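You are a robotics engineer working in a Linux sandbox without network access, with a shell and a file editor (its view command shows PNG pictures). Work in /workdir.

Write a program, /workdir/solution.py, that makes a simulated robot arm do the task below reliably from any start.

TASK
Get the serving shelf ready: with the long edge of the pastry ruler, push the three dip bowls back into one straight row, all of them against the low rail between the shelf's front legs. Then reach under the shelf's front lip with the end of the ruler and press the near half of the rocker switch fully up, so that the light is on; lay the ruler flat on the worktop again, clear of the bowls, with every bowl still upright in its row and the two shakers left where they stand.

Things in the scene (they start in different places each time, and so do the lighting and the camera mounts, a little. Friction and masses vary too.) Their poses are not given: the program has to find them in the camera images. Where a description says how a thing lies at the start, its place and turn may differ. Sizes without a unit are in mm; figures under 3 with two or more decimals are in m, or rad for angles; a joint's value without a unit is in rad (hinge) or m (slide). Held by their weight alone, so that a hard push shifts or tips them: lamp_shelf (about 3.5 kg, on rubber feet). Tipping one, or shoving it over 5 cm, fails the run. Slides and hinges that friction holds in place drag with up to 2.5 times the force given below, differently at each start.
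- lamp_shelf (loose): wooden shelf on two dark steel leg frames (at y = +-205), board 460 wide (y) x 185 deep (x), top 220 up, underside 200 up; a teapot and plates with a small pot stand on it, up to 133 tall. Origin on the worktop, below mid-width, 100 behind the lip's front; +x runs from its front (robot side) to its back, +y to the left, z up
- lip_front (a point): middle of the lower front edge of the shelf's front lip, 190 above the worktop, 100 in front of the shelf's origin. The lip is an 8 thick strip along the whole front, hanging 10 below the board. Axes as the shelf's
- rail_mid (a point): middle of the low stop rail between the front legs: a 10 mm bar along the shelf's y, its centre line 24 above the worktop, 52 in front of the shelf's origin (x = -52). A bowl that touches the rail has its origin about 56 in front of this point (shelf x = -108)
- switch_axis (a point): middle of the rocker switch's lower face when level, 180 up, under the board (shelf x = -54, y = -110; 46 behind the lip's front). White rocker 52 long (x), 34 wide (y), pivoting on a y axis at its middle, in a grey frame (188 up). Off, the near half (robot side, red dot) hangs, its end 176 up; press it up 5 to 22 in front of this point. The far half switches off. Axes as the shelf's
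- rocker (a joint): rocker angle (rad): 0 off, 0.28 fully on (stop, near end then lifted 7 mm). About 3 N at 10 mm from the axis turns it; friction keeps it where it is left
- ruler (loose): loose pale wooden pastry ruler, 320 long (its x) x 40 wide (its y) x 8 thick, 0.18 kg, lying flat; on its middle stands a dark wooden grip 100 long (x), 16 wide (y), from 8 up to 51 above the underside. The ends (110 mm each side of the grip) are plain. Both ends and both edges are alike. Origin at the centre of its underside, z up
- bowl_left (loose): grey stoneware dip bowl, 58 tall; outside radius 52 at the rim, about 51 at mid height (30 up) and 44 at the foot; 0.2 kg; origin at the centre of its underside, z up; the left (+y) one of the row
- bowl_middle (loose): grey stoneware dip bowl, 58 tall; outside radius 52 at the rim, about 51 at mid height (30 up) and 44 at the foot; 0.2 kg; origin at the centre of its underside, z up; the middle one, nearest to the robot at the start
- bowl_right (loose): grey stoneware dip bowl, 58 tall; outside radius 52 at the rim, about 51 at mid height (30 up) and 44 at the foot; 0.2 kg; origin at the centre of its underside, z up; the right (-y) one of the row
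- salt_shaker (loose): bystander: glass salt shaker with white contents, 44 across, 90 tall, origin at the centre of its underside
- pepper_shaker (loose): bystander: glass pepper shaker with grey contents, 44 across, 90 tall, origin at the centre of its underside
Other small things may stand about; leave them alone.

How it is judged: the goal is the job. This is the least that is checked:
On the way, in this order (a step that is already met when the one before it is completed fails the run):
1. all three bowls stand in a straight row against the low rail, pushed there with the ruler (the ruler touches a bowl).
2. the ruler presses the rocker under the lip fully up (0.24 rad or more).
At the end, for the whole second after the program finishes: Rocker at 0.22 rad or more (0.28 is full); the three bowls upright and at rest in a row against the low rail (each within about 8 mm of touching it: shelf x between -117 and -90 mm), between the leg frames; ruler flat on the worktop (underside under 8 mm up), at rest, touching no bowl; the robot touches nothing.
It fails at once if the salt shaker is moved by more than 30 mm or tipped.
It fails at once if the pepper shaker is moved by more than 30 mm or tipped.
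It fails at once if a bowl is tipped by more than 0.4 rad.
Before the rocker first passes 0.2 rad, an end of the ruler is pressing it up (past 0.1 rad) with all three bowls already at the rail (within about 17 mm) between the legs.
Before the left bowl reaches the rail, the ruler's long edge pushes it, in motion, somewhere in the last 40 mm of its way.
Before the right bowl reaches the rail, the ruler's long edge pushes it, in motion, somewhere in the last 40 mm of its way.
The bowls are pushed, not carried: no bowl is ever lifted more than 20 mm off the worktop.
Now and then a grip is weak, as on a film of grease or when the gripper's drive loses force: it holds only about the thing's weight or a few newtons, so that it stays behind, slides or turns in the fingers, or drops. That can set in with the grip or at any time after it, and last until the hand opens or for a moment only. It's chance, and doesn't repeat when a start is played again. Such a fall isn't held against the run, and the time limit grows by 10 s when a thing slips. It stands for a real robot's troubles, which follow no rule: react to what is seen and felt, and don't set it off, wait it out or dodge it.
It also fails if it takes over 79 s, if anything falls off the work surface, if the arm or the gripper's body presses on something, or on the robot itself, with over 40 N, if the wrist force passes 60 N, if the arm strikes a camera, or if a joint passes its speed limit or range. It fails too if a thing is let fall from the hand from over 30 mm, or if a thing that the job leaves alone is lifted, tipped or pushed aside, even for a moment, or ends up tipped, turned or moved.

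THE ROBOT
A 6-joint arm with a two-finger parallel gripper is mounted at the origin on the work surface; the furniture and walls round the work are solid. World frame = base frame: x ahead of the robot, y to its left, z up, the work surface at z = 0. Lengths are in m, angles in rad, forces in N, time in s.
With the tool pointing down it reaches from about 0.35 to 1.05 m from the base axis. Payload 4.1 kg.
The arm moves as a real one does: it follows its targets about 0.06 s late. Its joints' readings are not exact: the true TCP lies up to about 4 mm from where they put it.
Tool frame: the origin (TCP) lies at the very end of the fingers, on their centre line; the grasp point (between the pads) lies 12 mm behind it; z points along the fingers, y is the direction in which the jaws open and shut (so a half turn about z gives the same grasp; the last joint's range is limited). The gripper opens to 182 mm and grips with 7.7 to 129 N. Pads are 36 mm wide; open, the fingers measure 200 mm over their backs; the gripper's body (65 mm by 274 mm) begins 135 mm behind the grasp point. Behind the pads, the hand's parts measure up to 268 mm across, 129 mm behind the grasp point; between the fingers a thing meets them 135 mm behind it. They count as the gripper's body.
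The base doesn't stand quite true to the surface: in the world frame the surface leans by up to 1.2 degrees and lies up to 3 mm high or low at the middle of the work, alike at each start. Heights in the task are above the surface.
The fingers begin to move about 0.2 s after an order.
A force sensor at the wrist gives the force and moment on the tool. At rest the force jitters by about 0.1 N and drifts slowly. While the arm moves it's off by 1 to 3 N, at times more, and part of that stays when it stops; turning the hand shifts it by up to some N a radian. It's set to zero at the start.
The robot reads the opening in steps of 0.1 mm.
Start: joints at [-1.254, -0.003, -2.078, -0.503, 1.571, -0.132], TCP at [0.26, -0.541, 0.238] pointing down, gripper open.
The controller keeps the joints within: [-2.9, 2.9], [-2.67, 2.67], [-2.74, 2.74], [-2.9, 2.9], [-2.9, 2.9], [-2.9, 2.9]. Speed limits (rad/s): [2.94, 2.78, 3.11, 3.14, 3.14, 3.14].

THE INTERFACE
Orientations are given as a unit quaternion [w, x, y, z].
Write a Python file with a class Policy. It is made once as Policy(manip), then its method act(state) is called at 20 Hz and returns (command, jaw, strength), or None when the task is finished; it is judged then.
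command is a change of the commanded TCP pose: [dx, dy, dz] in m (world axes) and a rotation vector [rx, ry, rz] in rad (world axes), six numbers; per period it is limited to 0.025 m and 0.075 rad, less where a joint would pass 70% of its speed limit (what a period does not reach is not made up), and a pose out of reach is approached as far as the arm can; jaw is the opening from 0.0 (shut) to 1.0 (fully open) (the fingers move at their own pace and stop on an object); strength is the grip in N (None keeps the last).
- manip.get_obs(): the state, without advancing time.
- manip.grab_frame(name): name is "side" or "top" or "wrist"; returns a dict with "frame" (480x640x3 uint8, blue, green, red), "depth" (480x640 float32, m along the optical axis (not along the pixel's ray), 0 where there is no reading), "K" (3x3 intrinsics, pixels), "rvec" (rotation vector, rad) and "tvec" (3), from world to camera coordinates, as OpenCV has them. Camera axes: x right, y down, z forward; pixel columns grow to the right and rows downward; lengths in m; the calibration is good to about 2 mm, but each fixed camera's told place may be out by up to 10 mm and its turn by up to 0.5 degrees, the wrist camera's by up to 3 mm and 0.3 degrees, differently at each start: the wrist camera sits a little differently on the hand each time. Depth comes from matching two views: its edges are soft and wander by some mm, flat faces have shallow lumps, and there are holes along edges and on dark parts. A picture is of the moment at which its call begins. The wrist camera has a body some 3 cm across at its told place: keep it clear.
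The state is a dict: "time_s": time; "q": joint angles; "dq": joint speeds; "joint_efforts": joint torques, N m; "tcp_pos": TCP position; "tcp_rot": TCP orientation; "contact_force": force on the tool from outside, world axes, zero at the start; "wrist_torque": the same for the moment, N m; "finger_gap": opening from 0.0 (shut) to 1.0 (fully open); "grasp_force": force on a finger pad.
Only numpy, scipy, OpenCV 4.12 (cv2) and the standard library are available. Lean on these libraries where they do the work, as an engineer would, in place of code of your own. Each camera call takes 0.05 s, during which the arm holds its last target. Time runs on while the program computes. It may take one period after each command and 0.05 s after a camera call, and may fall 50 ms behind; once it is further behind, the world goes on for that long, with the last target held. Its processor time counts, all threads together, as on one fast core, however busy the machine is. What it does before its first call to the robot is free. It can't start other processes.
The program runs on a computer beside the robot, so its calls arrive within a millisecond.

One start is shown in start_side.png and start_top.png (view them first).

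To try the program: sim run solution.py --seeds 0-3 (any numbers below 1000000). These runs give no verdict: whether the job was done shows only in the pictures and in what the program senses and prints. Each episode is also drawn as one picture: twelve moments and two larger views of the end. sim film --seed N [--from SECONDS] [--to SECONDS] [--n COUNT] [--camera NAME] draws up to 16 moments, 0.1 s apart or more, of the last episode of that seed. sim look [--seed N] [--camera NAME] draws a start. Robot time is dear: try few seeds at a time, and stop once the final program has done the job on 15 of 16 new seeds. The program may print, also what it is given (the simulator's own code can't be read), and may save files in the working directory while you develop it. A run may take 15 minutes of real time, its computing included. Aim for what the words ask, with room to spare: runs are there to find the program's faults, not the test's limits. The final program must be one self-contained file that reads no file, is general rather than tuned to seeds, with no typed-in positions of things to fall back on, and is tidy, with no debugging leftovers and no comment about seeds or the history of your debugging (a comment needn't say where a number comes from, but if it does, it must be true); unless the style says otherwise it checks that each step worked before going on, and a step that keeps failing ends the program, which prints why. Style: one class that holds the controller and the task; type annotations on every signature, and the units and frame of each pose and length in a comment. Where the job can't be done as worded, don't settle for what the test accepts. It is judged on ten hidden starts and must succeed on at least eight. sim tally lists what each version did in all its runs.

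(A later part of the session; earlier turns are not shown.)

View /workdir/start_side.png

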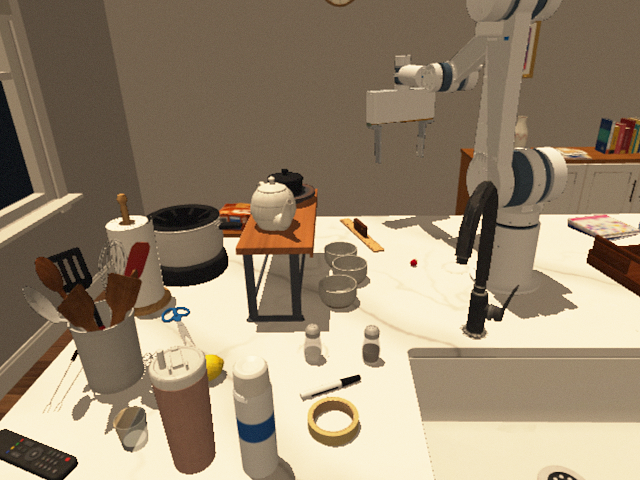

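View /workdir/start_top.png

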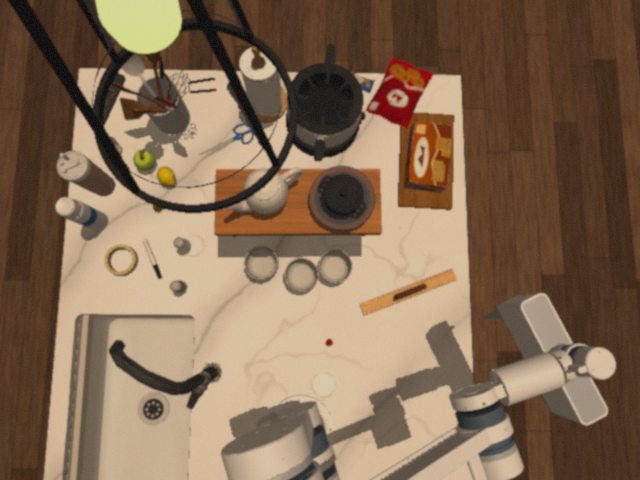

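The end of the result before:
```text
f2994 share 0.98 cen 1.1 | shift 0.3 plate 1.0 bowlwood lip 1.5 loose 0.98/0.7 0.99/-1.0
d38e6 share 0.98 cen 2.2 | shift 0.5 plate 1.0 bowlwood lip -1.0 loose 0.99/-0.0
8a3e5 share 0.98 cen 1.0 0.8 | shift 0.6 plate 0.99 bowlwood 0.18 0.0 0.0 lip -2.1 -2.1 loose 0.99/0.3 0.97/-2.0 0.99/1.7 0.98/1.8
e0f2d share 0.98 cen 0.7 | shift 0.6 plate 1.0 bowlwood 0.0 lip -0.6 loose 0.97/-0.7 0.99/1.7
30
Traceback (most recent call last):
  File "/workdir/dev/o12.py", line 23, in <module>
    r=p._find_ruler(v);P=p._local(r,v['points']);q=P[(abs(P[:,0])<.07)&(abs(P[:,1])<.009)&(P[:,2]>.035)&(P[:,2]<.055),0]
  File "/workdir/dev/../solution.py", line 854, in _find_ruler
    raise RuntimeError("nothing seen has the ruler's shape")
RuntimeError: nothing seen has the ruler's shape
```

```bash
cd /workdir; cat solution.py
```

```bash
cd /workdir/dev; cat o12.py; cat off.py; ls -lt log | head -40
```

```text
"""Line up three bowls with a pastry ruler, switch the shelf light on with it and lay it down.

The ruler's grip is held end to end: the long side of the hand then runs along the shelf while the
bowls are pushed, and the two pads, far apart, carry the moment of pressing with the ruler's end.

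Lengths are in m, angles in rad, forces in N, times in s. A pose is a 4x4 matrix. Frames:
  world  the robot's base
  table  the world, levelled on the measured worktop (z is the height above it)
  shelf  on the worktop under the shelf's middle, x to its back, y to the left
  ruler  the centre of the ruler's underside, x along it, z up
  tool   the TCP, z along the fingers, y along the jaws' travel, x to the wrist camera's side
"""
from collections import Counter
from typing import Any, Callable, Generator, Optional, Sequence

import cv2
import numpy as np
from scipy.optimize import least_squares
from scipy.spatial import cKDTree
from scipy.spatial.transform import Rotation

Array = np.ndarray
View = dict[str, Array]
Command = tuple[Array, float, float]
Motion = Generator[Command, None, Any]

# Arm and hand (m).
SHOULDER_HEIGHT, ARM_OFFSET = 0.3116, 0.0787   # the offset is the hand's, from the arm's plane
WRIST_LINK, TOOL_LINK = 0.2227, 0.3155
MIN_SPAN, PATH_SPAN = 0.195, 0.184   # shoulder to wrist, at rest and on the way; the stop is 0.176
JAW_STROKE = 0.182
HAND_OUTLINE = np.array(             # tool frame: the body's lower corners, the camera, the flange
    [[x, y, -0.141] for x in (-0.033, 0.033) for y in (-0.137, 0.137)]
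    + [[0.09, 0.0, -0.23], [0.05, 0.06, -0.32], [0.05, -0.06, -0.32]])
MAX_TILT = 0.6                       # rad, of the hand near the worktop
HEADING_RANGE = (-2.0, 1.45)         # rad, table frame: what the last joint allows with room
PERIOD = 0.05                        # s
GRIP_FORCE, SOFT_GRIP = 110.0, 16.0  # N
BUMP_FORCE = 14.0                    # N, a change of force that stops a move through free space

# Ruler (m, ruler frame).
HALF_LENGTH, HALF_WIDTH, THICKNESS = 0.160, 0.020, 0.008
GRIP_CENTRE, GRIP_HALF = np.array([0.0, 0.0, 0.0295]), np.array([0.050, 0.008, 0.0215])
RULER_CORNERS = np.array([
    [sx * x, sy * y, z] for sx in (-1, 1) for sy in (-1, 1)
    for x, y, z in ((HALF_LENGTH, HALF_WIDTH, 0.0), (HALF_LENGTH, HALF_WIDTH, THICKNESS),
                    GRIP_CENTRE + GRIP_HALF)])
GRASP_HEIGHT = 0.016                 # of the TCP in a grasp
SIDE_ROLL = 1.84                     # rad, roll of a ruler that lies on its side

# Shelf and bowls (m, shelf frame).
BOARD_TOP, BOARD_WIDTH = 0.220, 0.460
LIP_X = -0.100
ROW_X, ROW_TOLERANCE = -0.108, 0.005
ROW_HALF_WIDTH = 0.155               # largest |y| of a bowl in the row
BOWL_RADIUS, RIM_HEIGHT = 0.050, 0.058   # the radius is the rim's centre line and the wall's
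STOP_X = ROW_X - BOWL_RADIUS - HALF_WIDTH  # of the ruler when the bowls meet the rail
PRESS_X, PRESS_Y = -0.070, -0.110
ROCKER_OFF_Z, ROCKER_ON_Z = 0.176, 0.182  # of the near end when off, of the pressed point when on

# Paths (m; x in the shelf frame, heights above the worktop).
LANE_X = -0.285                      # from here no turn of the ruler or the hand reaches the shelf
CARRY_HEIGHT, PUSH_HEIGHT = 0.120, 0.016  # of the ruler's underside
LOOK_HEIGHT, OVERVIEW_HEIGHT = 0.17, 0.39  # of the TCP
PUSH_LEAN = 0.12                     # rad, keeps the wrist camera back from the shelf
PRESS_PITCH = 0.10                   # rad, raises the ruler's end so that its tip does the pressing
PRESS_FORCE = 10.0                   # N, more than turns the rocker, less than tips the shelf

UP = np.array([0.0, 0.0, 1.0])
MAX_FAILURES = 4                     # of one step


class Policy:
    """Task and controller: generators that yield one command per control period.

    A step that goes wrong raises RuntimeError. What is known then decides the next step.
    """

    def __init__(self, manip: Any) -> None:
        cv2.setNumThreads(1)
        self.manip = manip
        self.state: dict[str, Any] = {}
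        self.table = np.eye(4)                 # table pose, world frame
        self.home = np.eye(4)                  # tool pose at the start, world frame
        self.target = np.eye(4)                # commanded tool pose, world frame
        self.opening = JAW_STROKE              # m, commanded
        self.strength = SOFT_GRIP              # N, commanded
        self.shelf: Optional[Array] = None     # shelf pose, table frame
        self.bowls = np.zeros((0, 3))          # bowl origins, m, table frame
        self.bowls_in_doubt = False
        self.clutter = np.zeros((0, 3))        # points of the things left alone, m, table frame
        self.ruler = np.eye(4)                 # last known pose of the loose ruler, table frame
        self.held: Optional[Array] = None      # ruler pose in the tool frame while it is held
        self.held_width = 0.0                  # m, of the grip between the pads
        self.grip_trusted = False              # whether the grasp is fit to work with
        self.light_on = False
        self.finished = False
        self.script = self._run()

    def act(self, state: dict[str, Any]) -> Optional[Command]:
        self.state = state
        return next(self.script, None)

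    # ------------------------------------------------------------------ task

    def _run(self) -> Motion:
        """Do whichever step is due until the job is seen done or one step keeps failing."""
        self.home = self.target = self._measured_world_pose()
        failures: Counter[str] = Counter()
        while not self.finished:
            step = self._due_step()
            name = step.__name__.strip("_").replace("_", " ")
            try:
                yield from step()
            except RuntimeError as trouble:
                failures[name] += 1
                self._say(f"{name}: {trouble}")
                if failures[name] >= MAX_FAILURES:
                    self._say(f"giving up: '{name}' failed {MAX_FAILURES} times")
                    return
        self._say("done: bowls in a row, switch pressed on, ruler laid down")

    def _due_step(self) -> Callable[[], Motion]:
        if self.shelf is None:
            return self._survey
        if self.held is None:
            if self.bowls_in_doubt:
                return self._look_at_bowls
            return self._check_ruler if self.light_on and self._row_made() else self._pick_ruler
        if self.grip_trusted and not self._row_made():
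            return self._push_bowls
        if self.grip_trusted and not self.light_on:
            return self._press_switch
        return self._lay_ruler_down

    def _survey(self) -> Motion:
        """Find everything from above, then measure worktop, shelf and bowls from the wrist."""
        if self._turn(self.target, self.home) > 0.01:
            yield from self._stand_aside()
        top = self._look("top", level=True)
        ruler = self.table @ self._spot_ruler(top)[0]           # pose, world frame
        in_front = self._hand_pose([-0.21, 0.0, OVERVIEW_HEIGHT], lean=0.28)  # shelf frame
        viewpoint = self._find_board(top) @ in_front            # tool pose, table frame
        halfway = (self._tool()[:2, 3] + viewpoint[:2, 3]) / 2  # m, table frame
        yield from self._move(self._hand_pose([*halfway, OVERVIEW_HEIGHT],
                                              heading=self._heading(self._tool()) / 2), viewpoint)
        yield from self._settle()
        view = self._look("wrist", level=True)
        shelf = self._align_with_lip(view, self._find_board(view))
        self.bowls = self._find_bowls(view, shelf)
        self.ruler = np.linalg.inv(self.table) @ ruler
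        self.clutter = self._find_clutter(top)
        self.shelf = shelf

    def _pick_ruler(self) -> Motion:
        """Grasp the ruler, lift it and measure how it sits in the hand.

        A ruler that does not lie well enough for a working grasp is taken up to be laid down anew.
        """
        view = yield from self._locate_ruler()
        grasp, lengthwise = self._choose_grasp()                # tool pose, table frame
        flat = self._lies_flat(view)
        workable = flat and lengthwise and -grasp[2, 2] > np.cos(0.25)
        ruler = self.ruler                                      # pose, table frame
        if ruler[:3, 0] @ (-grasp[:3, 1] if lengthwise else self.shelf[:3, 1]) < 0:
            ruler = ruler @ self._pose([0.0, 0.0, 0.0], [np.pi, 0.0, 0.0])
        width = 2 * GRIP_HALF[0 if lengthwise else 1]           # m, least opening on the grip
        self.opening = width + (0.024 if lengthwise else 0.060)
        yield from self._move(grasp @ self._pose([0.0, 0.0, -0.055]))
        yield from self._move(grasp, speed=0.08, limit=8.0)
        self.opening, self.strength = width - 0.015, SOFT_GRIP
        yield from self._wait(0.45 if lengthwise else 0.7)
        if not width - 0.006 < self._gap() < width + (0.006 if lengthwise else 0.045):
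            yield from self._let_go()
            raise RuntimeError("the fingers did not close on the grip")
        self.held = np.linalg.inv(self._tool()) @ ruler
        if lengthwise:
            self.held[1, 3] = 0.0  # closing has centred it
        self.held_width, self.grip_trusted = width, True
        try:
            yield from self._lift_off(self._draw_out_distance(view, ruler) if flat else 0.0)
            if workable:
                view = self._look("wrist")
                self._inspect_grip(view, tolerance=0.008)
                self._centre_in_hand(view)
        except RuntimeError:
            self.grip_trusted = False
            if self.held is not None:
                yield from self._touch_down()
            yield from self._let_go()
            raise
        if not workable:
            self.grip_trusted = False
            raise RuntimeError("the ruler lay awkwardly and has to be laid down anew")

    def _lift_off(self, draw_out: float) -> Motion:
        """Draw the ruler along itself by draw_out (m), raise it a little and tighten the grip."""
        pose = self._commanded()                                # table frame
        if draw_out:
            pose = self._raised(pose, 0.002)
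            yield from self._move(pose)
            pose[:3, 3] += draw_out * (pose @ self.held)[:3, 0]
            yield from self._move(pose, speed=0.08, limit=8.0)
        yield from self._move(self._raised(pose, 0.012), speed=0.06)
        self.strength = GRIP_FORCE
        yield from self._wait(0.35)
        self._feel_grip()

    def _push_bowls(self) -> Motion:
        """Sweep the bowls to the rail with the long edge, stop on the rail's force, and look."""
        path, room = self._plan_sweep()                         # m, shelf frame
        careful = float(np.clip(6.0 * room, 0.02, 0.10))        # m/s: the arm strays less when slow
        ahead = self.shelf[:3, 0]

        def at(x: float, y: float, height: float) -> Array:
            """Tool pose (table frame) for the ruler at shelf x, y and z, parallel to the rail."""
            lean = np.interp(x, [STOP_X - 0.10, STOP_X - 0.04], [0.0, PUSH_LEAN])
            ruler = self.shelf @ self._pose([x, y, height], [np.pi / 2, 0.0, -lean])
            return self._holding(ruler, np.zeros(3))

        yield from self._travel(at(*path[0], CARRY_HEIGHT))
        self._inspect_grip()
        route = [at(x, y, PUSH_HEIGHT) for x, y in path]        # tool poses, table frame
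        yield from self._move(route[0], speed=careful, limit=8.0)
        yield from self._settle()
        rest = self._force()
        try:
            yield from self._move(*route[1:], speed=min(careful, 0.06), limit=18.0)
            sliding = np.clip((rest - self._force()) @ ahead, 2.0, 10.0)  # N
            yield from self._creep(ahead, 0.018, 0.005, rest, sliding + 5.0)
        except RuntimeError:
            yield from self._retrace(route, careful)
            raise
        yield from self._retrace(route, careful)
        self._feel_grip()
        self.bowls_in_doubt = True
        yield from self._move(self._raised(self._commanded(), CARRY_HEIGHT - PUSH_HEIGHT),
                              at(STOP_X - 0.045, path[-1, 1], CARRY_HEIGHT), speed=2 * careful)
        yield from self._settle()
        view = self._look("wrist")
        self.bowls, self.bowls_in_doubt = self._find_bowls(view, self.shelf), False
        self._inspect_grip(view)
        if not self._row_made():
            raise RuntimeError("not every bowl stands at the rail")
        gap = ROW_X - self._local(self.shelf, self.bowls)[:, 0].min()  # m
        self._say(f"bowls in a row, the farthest {1000 * gap:.1f} mm from the rail")

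    def _plan_sweep(self) -> tuple[Array, float]:
        """The ruler's x, y (m, shelf frame) until it nears the rail, and the room (m) round it.

        It keeps to the middle of the row, and gives way sideways until it is past what stands near.
        """
        bowls = self._local(self.shelf, self.bowls)             # m, shelf frame
        things = self._local(self.shelf, self.clutter)          # m, shelf frame
        things = things[(things[:, 2] > PUSH_HEIGHT - 0.004) & (things[:, 0] < STOP_X + 0.025)]
        middle = (bowls[:, 1].min() + bowls[:, 1].max()) / 2    # m, shelf y
        ys = middle + np.array(sorted(np.arange(-0.07, 0.071, 0.002), key=abs))
        swell = 0.002                                           # m, of things in the top view
        beside = np.maximum(np.abs(things[:, 1] - ys[:, None]) - HALF_LENGTH + swell, 0.0)  # m
        near_x = STOP_X - 0.009                                 # m, shelf x
        touch_xs = bowls[:, 0] - BOWL_RADIUS - HALF_WIDTH       # m, where it meets each bowl
        # Pairs (m): the room to keep, and how far a bowl's centre may lie past the ruler's end.
        for room, past in ((0.018, -0.010), (0.013, -0.005), (0.009, 0.003), (0.006, 0.010),
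                           (0.003, 0.018), (0.001, 0.018)):
            start = min(touch_xs.min(), near_x) - max(room + 0.002, 0.005)  # m, shelf x
            xs = np.linspace(start, near_x, 20)
            behind = np.maximum(xs[:, None] - HALF_WIDTH - things[:, 0] + swell, 0.0)  # m
            free = np.array([np.hypot(row, beside).min(axis=1, initial=room) >= room
                             for row in behind])
            path = np.c_[xs, ys[free.argmax(axis=1)]]
            missed = np.abs(path[:, 1:] - bowls[:, 1]) > HALF_LENGTH + past
            if free.any(axis=1).all() and not np.any(missed & (xs[:, None] > touch_xs)):
                return path, room
        raise RuntimeError("something stands in the ruler's way to the bowls")

    def _retrace(self, route: list[Array], speed: float) -> Motion:
        """Go a little way back along the sweep's tool poses (table frame) at speed (m/s)."""
        back = [(self._commanded() - pose)[:3, 3] @ self.shelf[:3, 0] for pose in route]  # m
        poses = [pose for pose, distance in zip(route, back) if 0.0 < distance < 0.026]
        yield from self._move(*poses[::-1], speed=speed, limit=25.0, watch_grip=False)
< truncated lines 281-763 >
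...._worktop_height(view, self.ruler[:3, 3])  # m
        return bool(self.ruler[2, 2] > np.cos(0.06) and abs(height) < 0.004)

    def _find_board(self, view: View) -> Array:
        """Shelf pose (table frame) from the outline of its board."""
        points = view["points"]
        board = points[view["wood"] & (np.abs(points[:, 2] - BOARD_TOP) < 0.008)]
        if len(board) < 500:
            raise RuntimeError("the shelf is not seen")
        grid, cells, _ = self._raster(board, 0.005)
        labels = cv2.connectedComponents(cv2.dilate(grid.astype(np.uint8), np.ones((11, 11))))[1]
        board = board[labels[cells] == np.bincount(labels[cells]).argmax()]
        angle = np.radians(cv2.minAreaRect(board[:, :2].astype(np.float32))[2])
        frame = self._pose([0, 0, 0], [(angle + np.pi / 4) % (np.pi / 2) - np.pi / 4, 0, 0])
        low, high = np.percentile(self._local(frame, board), [0.1, 99.9], axis=0)
        if abs(high[1] - low[1] - BOARD_WIDTH) > 0.06:
            raise RuntimeError("the shelf's board is not seen whole")
        return frame @ self._pose([low[0] - LIP_X, (low[1] + high[1]) / 2, 0.0])

    def _align_with_lip(self, view: View, shelf: Array, turn: bool = True) -> Array:
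        """Shelf pose (table frame) corrected in x, and in heading if turn, by the lip's face."""
        points = self._local(shelf, view["points"])             # m, shelf frame
        face = points[(np.abs(points[:, 0] - LIP_X) < 0.015) & (np.abs(points[:, 1]) < 0.21)
                      & (points[:, 2] > 0.196) & (points[:, 2] < 0.212)]
        if len(face) < 50:
            raise RuntimeError("the shelf's lip is not seen")
        if not turn:
            return shelf @ self._pose([np.median(face[:, 0]) - LIP_X, 0.0, 0.0])
        slope, x = least_squares(lambda line: np.polyval(line, face[:, 1]) - face[:, 0],
                                 [0.0, LIP_X], loss="soft_l1", f_scale=0.001).x
        return shelf @ self._pose([x, 0, 0], [-np.arctan(slope), 0, 0]) @ self._pose([-LIP_X, 0, 0])

    def _find_bowls(self, view: View, shelf: Array) -> Array:
        """Origins (m, table frame) of the three upright bowls, from their rims."""
        points = self._local(shelf, view["points"][~view["wood"]])  # m, shelf frame
        rims = points[(np.abs(points[:, 2] - RIM_HEIGHT) < 0.008) & (np.abs(points[:, 1]) < 0.26)
                      & (points[:, 0] > -0.38) & (points[:, 0] < -0.04)][:, :2]
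        if len(rims) < 100:
            raise RuntimeError("no bowl is seen")
        cell = 0.003                                            # m
        grid, _, corner = self._raster(rims, cell)
        radius = np.hypot(*np.mgrid[-20:21, -20:21]) * cell
        ring = (np.abs(radius - BOWL_RADIUS) < cell).astype(np.float32)
        votes = cv2.filter2D(grid, -1, ring / ring.sum(), borderType=cv2.BORDER_CONSTANT)
        bowls = []
        for _ in range(3):
            _, score, _, peak = cv2.minMaxLoc(votes)
            if score < 0.2:
                raise RuntimeError(f"only {len(bowls)} upright bowls are seen")
            cv2.circle(votes, peak, round(0.09 / cell), 0.0, -1)
            guess = corner + cell * np.array(peak[::-1])
            rim = rims[np.abs(np.linalg.norm(rims - guess, axis=1) - BOWL_RADIUS) < 0.007]
            fit = least_squares(lambda centre: np.linalg.norm(rim - centre, axis=1) - BOWL_RADIUS,
                                guess, loss="soft_l1", f_scale=0.001)
            bowls.append([*fit.x, 0.0])
        return self._apply(shelf, np.array(bowls))

    def _spot_ruler(self, view: View) -> tuple[Array, Array]:
        """Rough pose of the loose ruler, taken as not rolled, and its points (m), table frame."""
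        points = view["points"][view["wood"]]
        points = points[(points[:, 2] > 0.003) & (points[:, 2] < 0.14)
                        & (np.linalg.norm(points[:, :2], axis=1) < 0.95)]
        strip, local = self._find_strip(points)
        ends = local[(np.abs(local[:, 0]) > 0.085) & (np.abs(local[:, 1]) < 0.025)]
        if len(ends) < 30:
            raise RuntimeError("the ruler's ends are not seen")
        line = least_squares(lambda line: np.polyval(line, ends[:, 0]) - ends[:, 2],
                             [0.0, np.median(ends[:, 2])], loss="cauchy", f_scale=0.003).x
        # In shadow the dark grip loses its colour, so it is found by its height alone.
        x, y, z = self._local(strip, view["points"]).T          # m, strip frame
        rise = z - np.polyval(line, x)                          # m, above the ends
        grip = x[(np.abs(x) < 0.11) & (np.abs(y) < 0.016) & (rise > 0.025) & (rise < 0.055)]
        if len(grip) < 40:  # on its side
            grip = local[(np.abs(local[:, 0]) < 0.11) & (np.abs(local[:, 1]) > 0.025), 0]
        middle = np.percentile(grip, [5, 95]).mean() if len(grip) >= 40 else 0.0  # m, strip x
        origin = [middle, np.median(ends[:, 1]), np.polyval(line, middle) - THICKNESS]
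        rough = strip @ self._pose(origin, [0.0, -np.arctan(line[0]), 0.0])
        return rough, self._apply(strip, local)

    def _find_ruler(self, view: View) -> Array:
        """Pose (table frame) of the loose ruler in a close view, upright or on either side."""
        rough, points = self._spot_ruler(view)
        fits = []
        for roll in (0.0, SIDE_ROLL, -SIDE_ROLL):
            sunk = HALF_WIDTH - THICKNESS if roll else 0.0      # m: an edge is then uppermost
            guess = rough @ self._pose(-sunk * UP, [0.0, 0.0, roll])
            fits.append(self._fit_ruler(view, points, guess))
            if fits[-1][1] > 0.85:
                break
        pose, share = max(fits, key=lambda fit: fit[1])
        if share < 0.6:
            raise RuntimeError("nothing seen has the ruler's shape")
        return pose

    def _find_strip(self, points: Array) -> tuple[Array, Array]:
        """Pose (table frame) of the ruler-sized strip among points (m, table frame), seen in plan.

        Also returns the points round it (m, in its own frame).
        """
        if len(points) < 100:
            raise RuntimeError("the ruler is not seen")
        cell = 0.006                                            # m
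        grid, cells, corner = self._raster(points, cell)
        wide = cv2.morphologyEx(grid, cv2.MORPH_CLOSE, np.ones((7, 7)))
        wide = cv2.morphologyEx(wide, cv2.MORPH_OPEN, np.ones((13, 13)))
        wide = cv2.dilate(wide, np.ones((5, 5)))
        grid[wide > 0] = 0.0
        xs, ys = np.mgrid[-30:31, -30:31] * cell
        best_score, strip = 0.0, np.eye(4)
        for heading in np.arange(0.0, np.pi, np.pi / 45):
            along = np.abs(xs * np.cos(heading) + ys * np.sin(heading))
            across = np.abs(ys * np.cos(heading) - xs * np.sin(heading))
            inside = (along < HALF_LENGTH) & (across < HALF_WIDTH)
            flanks = (along < HALF_LENGTH) & (along > 0.06) & (across > 0.03) & (across < 0.06)
            kernel = (inside.astype(np.float32) - flanks) / np.float32(inside.sum())
            _, score, _, peak = cv2.minMaxLoc(
                cv2.filter2D(grid, -1, kernel, borderType=cv2.BORDER_CONSTANT))
            if score > best_score:
                centre = corner + cell * np.array(peak[::-1])
                best_score, strip = score, self._pose([*centre, 0.0], [heading, 0.0, 0.0])
        if best_score < 0.25:
            raise RuntimeError("the ruler is not seen")
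        local = self._local(strip, points[wide[cells] == 0])
        return strip, local[(np.abs(local[:, 0]) < 0.2) & (np.abs(local[:, 1]) < 0.06)]

    def _fit_ruler(self, view: View, wood: Array, guess: Array) -> tuple[Array, float]:
        """Ruler pose fitted from a guess to wooden points (m) and to the view's points at the grip.

        All are in the table frame. Also returns the share of the points that lie on the ruler,
        0 if they do not span enough of it.
        """
        if len(wood) < 100:
            return guess, 0.0
        dull = view["points"][~view["wood"] & (view["points"][:, 2] > 0.008)]
        from_grip = np.abs(self._local(guess, dull) - GRIP_CENTRE) - GRIP_HALF  # m, ruler axes
        points = np.vstack([wood, dull[np.all(from_grip < [-0.004, 0.010, 0.010], axis=1)]])
        sample = self._local(guess, points[::len(points) // 1200 + 1])  # m, frame of the guess

        def misfit(change: Array, thickness: float) -> Array:
            local = self._local(self._pose(change[:3], change[3:]), sample)
            return self._ruler_distance(local, thickness)

        # An upright plate is first taken as thick, so that its top cannot pass for its underside.
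        change = np.zeros(6)
        for scale, thickness in ((0.004, 0.08 if guess[2, 2] > 0.5 else THICKNESS),
                                 (0.001, THICKNESS)):           # m
            change = least_squares(misfit, change, args=(thickness,), loss="cauchy", f_scale=scale,
                                   max_nfev=20, x_scale=[1, 1, 1, 8, 8, 40], ftol=1e-4).x
        pose = guess @ self._pose(change[:3], change[3:])
        local = self._local(pose, points)                       # m, ruler frame
        distance = self._ruler_distance(local)                  # m
        hidden = self._ruler_distance(local - 0.003 * pose[2, :3]) > np.abs(distance) + 0.002
        on_ruler = local[(np.abs(distance) < 0.003) & ~hidden]  # a lower face cannot be seen
        grip = on_ruler[on_ruler[:, 2] > 0.02, 0]               # m, ruler x
        if len(grip) < 15 or np.ptp(grip) < 0.06 or np.ptp(on_ruler[:, 0]) < 0.2:
            return pose, 0.0
        return pose, len(on_ruler) / len(points)

    def _draw_out_distance(self, view: View, ruler: Array) -> float:
        """Shift (m, along ruler x) that frees the ruler's ends from anything lying over them."""
        local = self._local(ruler, view["points"])              # m, ruler frame
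        over = local[(local[:, 2] > THICKNESS + 0.005) & (local[:, 2] < 0.045)
                     & (np.abs(local[:, 1]) < HALF_WIDTH + 0.002)]
        edges = np.arange(GRIP_HALF[0] + 0.012, HALF_LENGTH + 0.005, 0.01)  # m, of slices of an end
        for side in (1.0, -1.0):
            covered = edges[:-1][np.histogram(side * over[:, 0], edges)[0] > 25]
            if len(covered):
                return float(side * (covered[0] - HALF_LENGTH - 0.02))
        return 0.0

    def _find_clutter(self, top: View) -> Array:
        """Points (m, table frame) of the top view that are not bare worktop, ruler, bowl or robot.

        The view is first shifted to match the bowls as the wrist camera has measured them.
        """
        points = top["points"]
        points = points[(np.abs(points[:, 2]) > 0.009) & (points[:, 2] < 0.18)
                        & (np.linalg.norm(points[:, :2], axis=1) < 1.0)]
        grid, cells, _ = self._raster(points, 0.005)
        points = points[(cv2.blur(grid, (3, 3))[cells] > 0.4)
                        & (self._ruler_distance(self._local(self.ruler, points)) > 0.03)]
        rims = points[(points[:, 2] > 0.025) & (points[:, 2] < RIM_HEIGHT + 0.008)]
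        rims = rims[self._bowl_distance(rims) < 0.035]
        if len(rims) > 50:
            points[:, :2] += least_squares(lambda shift: self._bowl_distance(rims[:, :2] + shift),
                                           [0.0, 0.0], loss="cauchy", f_scale=0.004).x
        return points[(self._bowl_distance(points) > 0.02) | (points[:, 2] > RIM_HEIGHT + 0.008)]

    def _bowl_distance(self, points: Array) -> Array:
        """Distance in plan (m) of points (m, table frame) outside the nearest bowl's rim."""
        offsets = points[:, None, :2] - self.bowls[:, :2]
        return np.linalg.norm(offsets, axis=2).min(axis=1) - BOWL_RADIUS

    # ------------------------------------------------------------------ geometry

    @staticmethod
    def _ruler_distance(points: Array, thickness: float = THICKNESS) -> Array:
        """Signed distance (m) of points (m, ruler frame) from a ruler with a plate so thick (m)."""
        plate = ((THICKNESS - thickness / 2) * UP,
                 np.array([HALF_LENGTH, HALF_WIDTH, thickness / 2]))
        distances = []
        for centre, half in (plate, (GRIP_CENTRE, GRIP_HALF)):
            excess = np.abs(points - centre) - half
            distances.append(np.linalg.norm(np.maximum(excess, 0.0), axis=1)
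                             + np.minimum(excess.max(axis=1), 0.0))
        return np.minimum(*distances)

    @staticmethod
    def _raster(points: Array, cell: float) -> tuple[Array, tuple[Array, Array], Array]:
        """Plan view of points (m): occupancy grid, each point's cell, and x, y (m) of cell 0, 0."""
        corner = points[:, :2].min(axis=0) - 0.06
        rows, columns = np.round((points[:, :2] - corner) / cell).astype(int).T
        border = round(0.06 / cell)
        grid = np.zeros((rows.max() + border, columns.max() + border), np.float32)
        grid[rows, columns] = 1.0
        return grid, (rows, columns), corner

    @staticmethod
    def _pose(position: Sequence[float], angles: Sequence[float] = (0.0, 0.0, 0.0)) -> Array:
        """Pose from a position (m) and turns (rad) about z, the new y and the new x."""
        pose = np.eye(4)
        pose[:3, :3] = Rotation.from_euler("ZYX", angles).as_matrix()
        pose[:3, 3] = position
        return pose

    def _hand_pose(self, position: Sequence[float], heading: float = 0.0, lean: float = 0.0,
                   pitch: float = 0.0) -> Array:
        """Tool pose pointing down at a position (m); lean (rad) swings the tips along heading."""
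        return self._pose(position, [heading, -lean, np.pi + pitch])

    @staticmethod
    def _hand_angles(tool: Array) -> Array:
        """Heading, lean and pitch (rad) of a tool pose: the inverse of _hand_pose."""
        angles = Rotation.from_matrix(tool[:3, :3] * [1.0, -1.0, -1.0]).as_euler("ZYX")
        return angles * [1.0, -1.0, 1.0]

    @staticmethod
    def _raised(pose: Array, height: float) -> Array:
        """A pose (table frame) moved up by height (m)."""
        raised = pose.copy()
        raised[2, 3] += height
        return raised

    @staticmethod
    def _heading(pose: Array) -> float:
        """Direction (rad) of a pose's x axis about the vertical."""
        return float(np.arctan2(pose[1, 0], pose[0, 0]))

    @staticmethod
    def _turn(first: Array, second: Array) -> float:
        """Angle (rad) between the orientations of two poses."""
        return float(Rotation.from_matrix(first[:3, :3].T @ second[:3, :3]).magnitude())

    @staticmethod
    def _apply(pose: Array, points: Array) -> Array:
        """Points (m) of a pose's own frame, in its parent frame."""
        return points @ pose[:3, :3].T + pose[:3, 3]

    @staticmethod
    def _local(pose: Array, points: Array) -> Array:
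        """Points (m) of a pose's parent frame, in its own frame."""
        return (points - pose[:3, 3]) @ pose[:3, :3]
```

```text
from off import *
import glob
for n in glob.glob('log/*.pkl'):
    L,F=pickle.load(open(n,'rb'));sh=[];cen=[];mx=[];loose=[];prev=None;pl=[];bw=[];lip=[]
    for f in F[2:]:
        if f['name']!='wrist':continue
        m.d={'wrist':f['f']};p.state=f['st'];p.table=f['table'];p.shelf=f['shelf'];v=p._look('wrist')
        o=p._fit_ruler;sc=[]
        def g(*a): r=o(*a);sc.append(round(r[1],2));return r
        p._fit_ruler=g
        if f['held'] is not None and abs(f['st']['finger_gap']*182-99.4)<1:
            p.held=f['held'].copy();p.held[1,3]=0;p.held_width=.1;p.grip_trusted=False;p.bowls=np.zeros((3,3))
            p._inspect_grip(v,tolerance=np.inf);sh.append(sc[0]);h=p.held.copy()
            if f['step']=='_pick_ruler': p._centre_in_hand(v);cen.append(round(1000*p.held[1,3],1))
            elif prev is not None: mx.append(np.linalg.norm(p._apply(h,S.RULER_CORNERS)-p._apply(prev,S.RULER_CORNERS),axis=1).max())
            prev=h
            P=p._local(v['tool']@h,v['points']);k=(abs(P[:,2]-.008)<.002)&(abs(P[:,1])<.017)&(abs(P[:,0])>.075)&(abs(P[:,0])<.15)
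            if k.any():pl.append(v['wood'][k].mean())
            if f['step']=='_press_switch':
                try:lip.append(round(1000*p._local(p.shelf,p._align_with_lip(v,p.shelf,False)[:3,3])[0],1))
                except RuntimeError:pass
        elif f['held'] is None and f['step'] in('_pick_ruler','_check_ruler'):
            r=p._find_ruler(v);P=p._local(r,v['points']);q=P[(abs(P[:,0])<.07)&(abs(P[:,1])<.009)&(P[:,2]>.035)&(P[:,2]<.055),0]
            loose.append((max(sc),round(1000*np.percentile(q,[2,98]).mean(),1)))
        elif f['step']=='_look_at_bowls':
            P=p._local(p.shelf,v['points']);k=(abs(P[:,2]-.058)<.005)&(P[:,0]>-.17)&(P[:,0]<-.05)&(abs(P[:,1])<.18);bw.append(round(v['wood'][k].mean(),2))
        p._fit_ruler=o
    print(n[4:9],'share',min(sh),'cen',*cen,'| shift',round(1000*max(mx+[0]),1),'plate',round(min(pl),2),'bowlwood',*bw,'lip',*lip,'loose',*[f'{a}/{b}' for a,b in loose])
import sys,time;sys.path.insert(0,'..')
from u import *
import solution as S
np.set_printoptions(precision=4,suppress=True,linewidth=200)
class M:
    def grab_frame(s,n): return s.d[n]
def pe(T): return np.r_[T[:3,3],Rot.from_matrix(T[:3,:3]).as_euler('ZYX')]
m=M();p=S.Policy(m)
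def use(d): m.d=d;p.state=d['st']
if __name__=='__main__':
  for i in range(6):
    use(pickle.load(open(f'f0_{i}.pkl','rb')));t=time.time();v=p._look('top',True);t1=time.time();r=p._find_ruler(v);t2=time.time()
    print(i,pe(r),pe(p._find_board(v)),round(t1-t,2),round(t2-t1,2), p._span(p._tool()))
  L,F=pickle.load(open('ex.pkl','rb'))
  use(F['shelf']);v=p._look('wrist',True);b=p._find_board(v);sh=p._align_with_lip(v,b);print(pe(b),pe(sh))
  for k in('shelf','shelf2','r5'):
    use(F[k]);t=time.time();v=p._look('wrist');print(k,p._local(sh,p._find_bowls(v,sh))[:,:2].ravel(),time.time()-t)
  for k in('r1','r2','r3'):
    use(F[k]);t=time.time();r=p._find_ruler(p._look('wrist'));print(k,pe(r),time.time()-t)
  p.shelf=sh;r=r@p._pose([0,0,0],[np.pi,0,0]) if r[:3,0]@p._tool()[:3,1]>0 else r
  p.held_width=.09;p.held=np.linalg.inv(p._tool())@r
  for k in('r3','r4','r5','r6','r7','r8'):
    use(F[k]);t=time.time();p._inspect_grip(tolerance=9);print(k,pe(p.held),time.time()-t,p._span(p._tool()),np.sqrt(.44826**2+.42654**2+2*.44826*.42654*np.cos(p.state['q'][2])))
  T=p._hand_pose([.4,0,.03],lean=.2);print(pe(p._within_reach(T)))
  T=p._hand_pose([.4,0,.03],heading=1.57);print(pe(p._within_reach(T)))
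  T=p._hand_pose([.4,0,.03],heading=-1.57);print(pe(p._within_reach(T)))
  L,F=pickle.load(open('ex2.pkl','rb'))
  use(F['a']);p._look('wrist',True)
  for k in 'c':
    use(F[k]);v=p._look('wrist');r=p._find_ruler(v);print(pe(r),p._draw_out_distance(v,r))
  use(F['b']);P=p._look('wrist')['points'];P=P[(P[:,1]>-.45)&(P[:,1]<-.40)]
  for x in np.arange(.67,.74,.004):
    z=P[abs(P[:,0]-x)<.002][:,2];print(round(x,3),len(z),np.percentile(z,[0,50,100]) if len(z) else '')
total 759524
-rw-r--r-- 1 agent agent 19705855 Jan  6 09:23 d38e6.pkl
-rw-r--r-- 1 agent agent 15348457 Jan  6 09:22 70f2f.pkl
-rw-r--r-- 1 agent agent 43802936 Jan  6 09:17 37279.pkl
-rw-r--r-- 1 agent agent 41765043 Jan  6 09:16 fb067.pkl
-rw-r--r-- 1 agent agent 26430344 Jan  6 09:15 dc99a.pkl
-rw-r--r-- 1 agent agent 17693477 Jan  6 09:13 24ced.pkl
-rw-r--r-- 1 agent agent 28410155 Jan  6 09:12 42373.pkl
-rw-r--r-- 1 agent agent 26340433 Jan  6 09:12 f2994.pkl
-rw-r--r-- 1 agent agent  8729197 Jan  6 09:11 634c5.pkl
-rw-r--r-- 1 agent agent 39267943 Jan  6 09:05 389de.pkl
-rw-r--r-- 1 agent agent 45987728 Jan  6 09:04 0a881.pkl
-rw-r--r-- 1 agent agent 37269362 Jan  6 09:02 9f3c4.pkl
-rw-r--r-- 1 agent agent 59189517 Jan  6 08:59 3ef9d.pkl
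-rw-r--r-- 1 agent agent 54810137 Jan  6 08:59 45577.pkl
-rw-r--r-- 1 agent agent 41576565 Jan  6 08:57 17a53.pkl
-rw-r--r-- 1 agent agent 43701998 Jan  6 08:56 7c7e4.pkl
-rw-r--r-- 1 agent agent 46030319 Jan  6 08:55 8a3e5.pkl
-rw-r--r-- 1 agent agent 28456105 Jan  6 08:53 cf116.pkl
-rw-r--r-- 1 agent agent 28443934 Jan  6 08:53 d9f98.pkl
-rw-r--r-- 1 agent agent 28400000 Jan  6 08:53 443ca.pkl
-rw-r--r-- 1 agent agent 28408097 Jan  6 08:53 e0f2d.pkl
-rw-r--r-- 1 agent agent 39526220 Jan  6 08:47 6a4fd.pkl
-rw-r--r-- 1 agent agent 28416368 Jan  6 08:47 bd079.pkl
```

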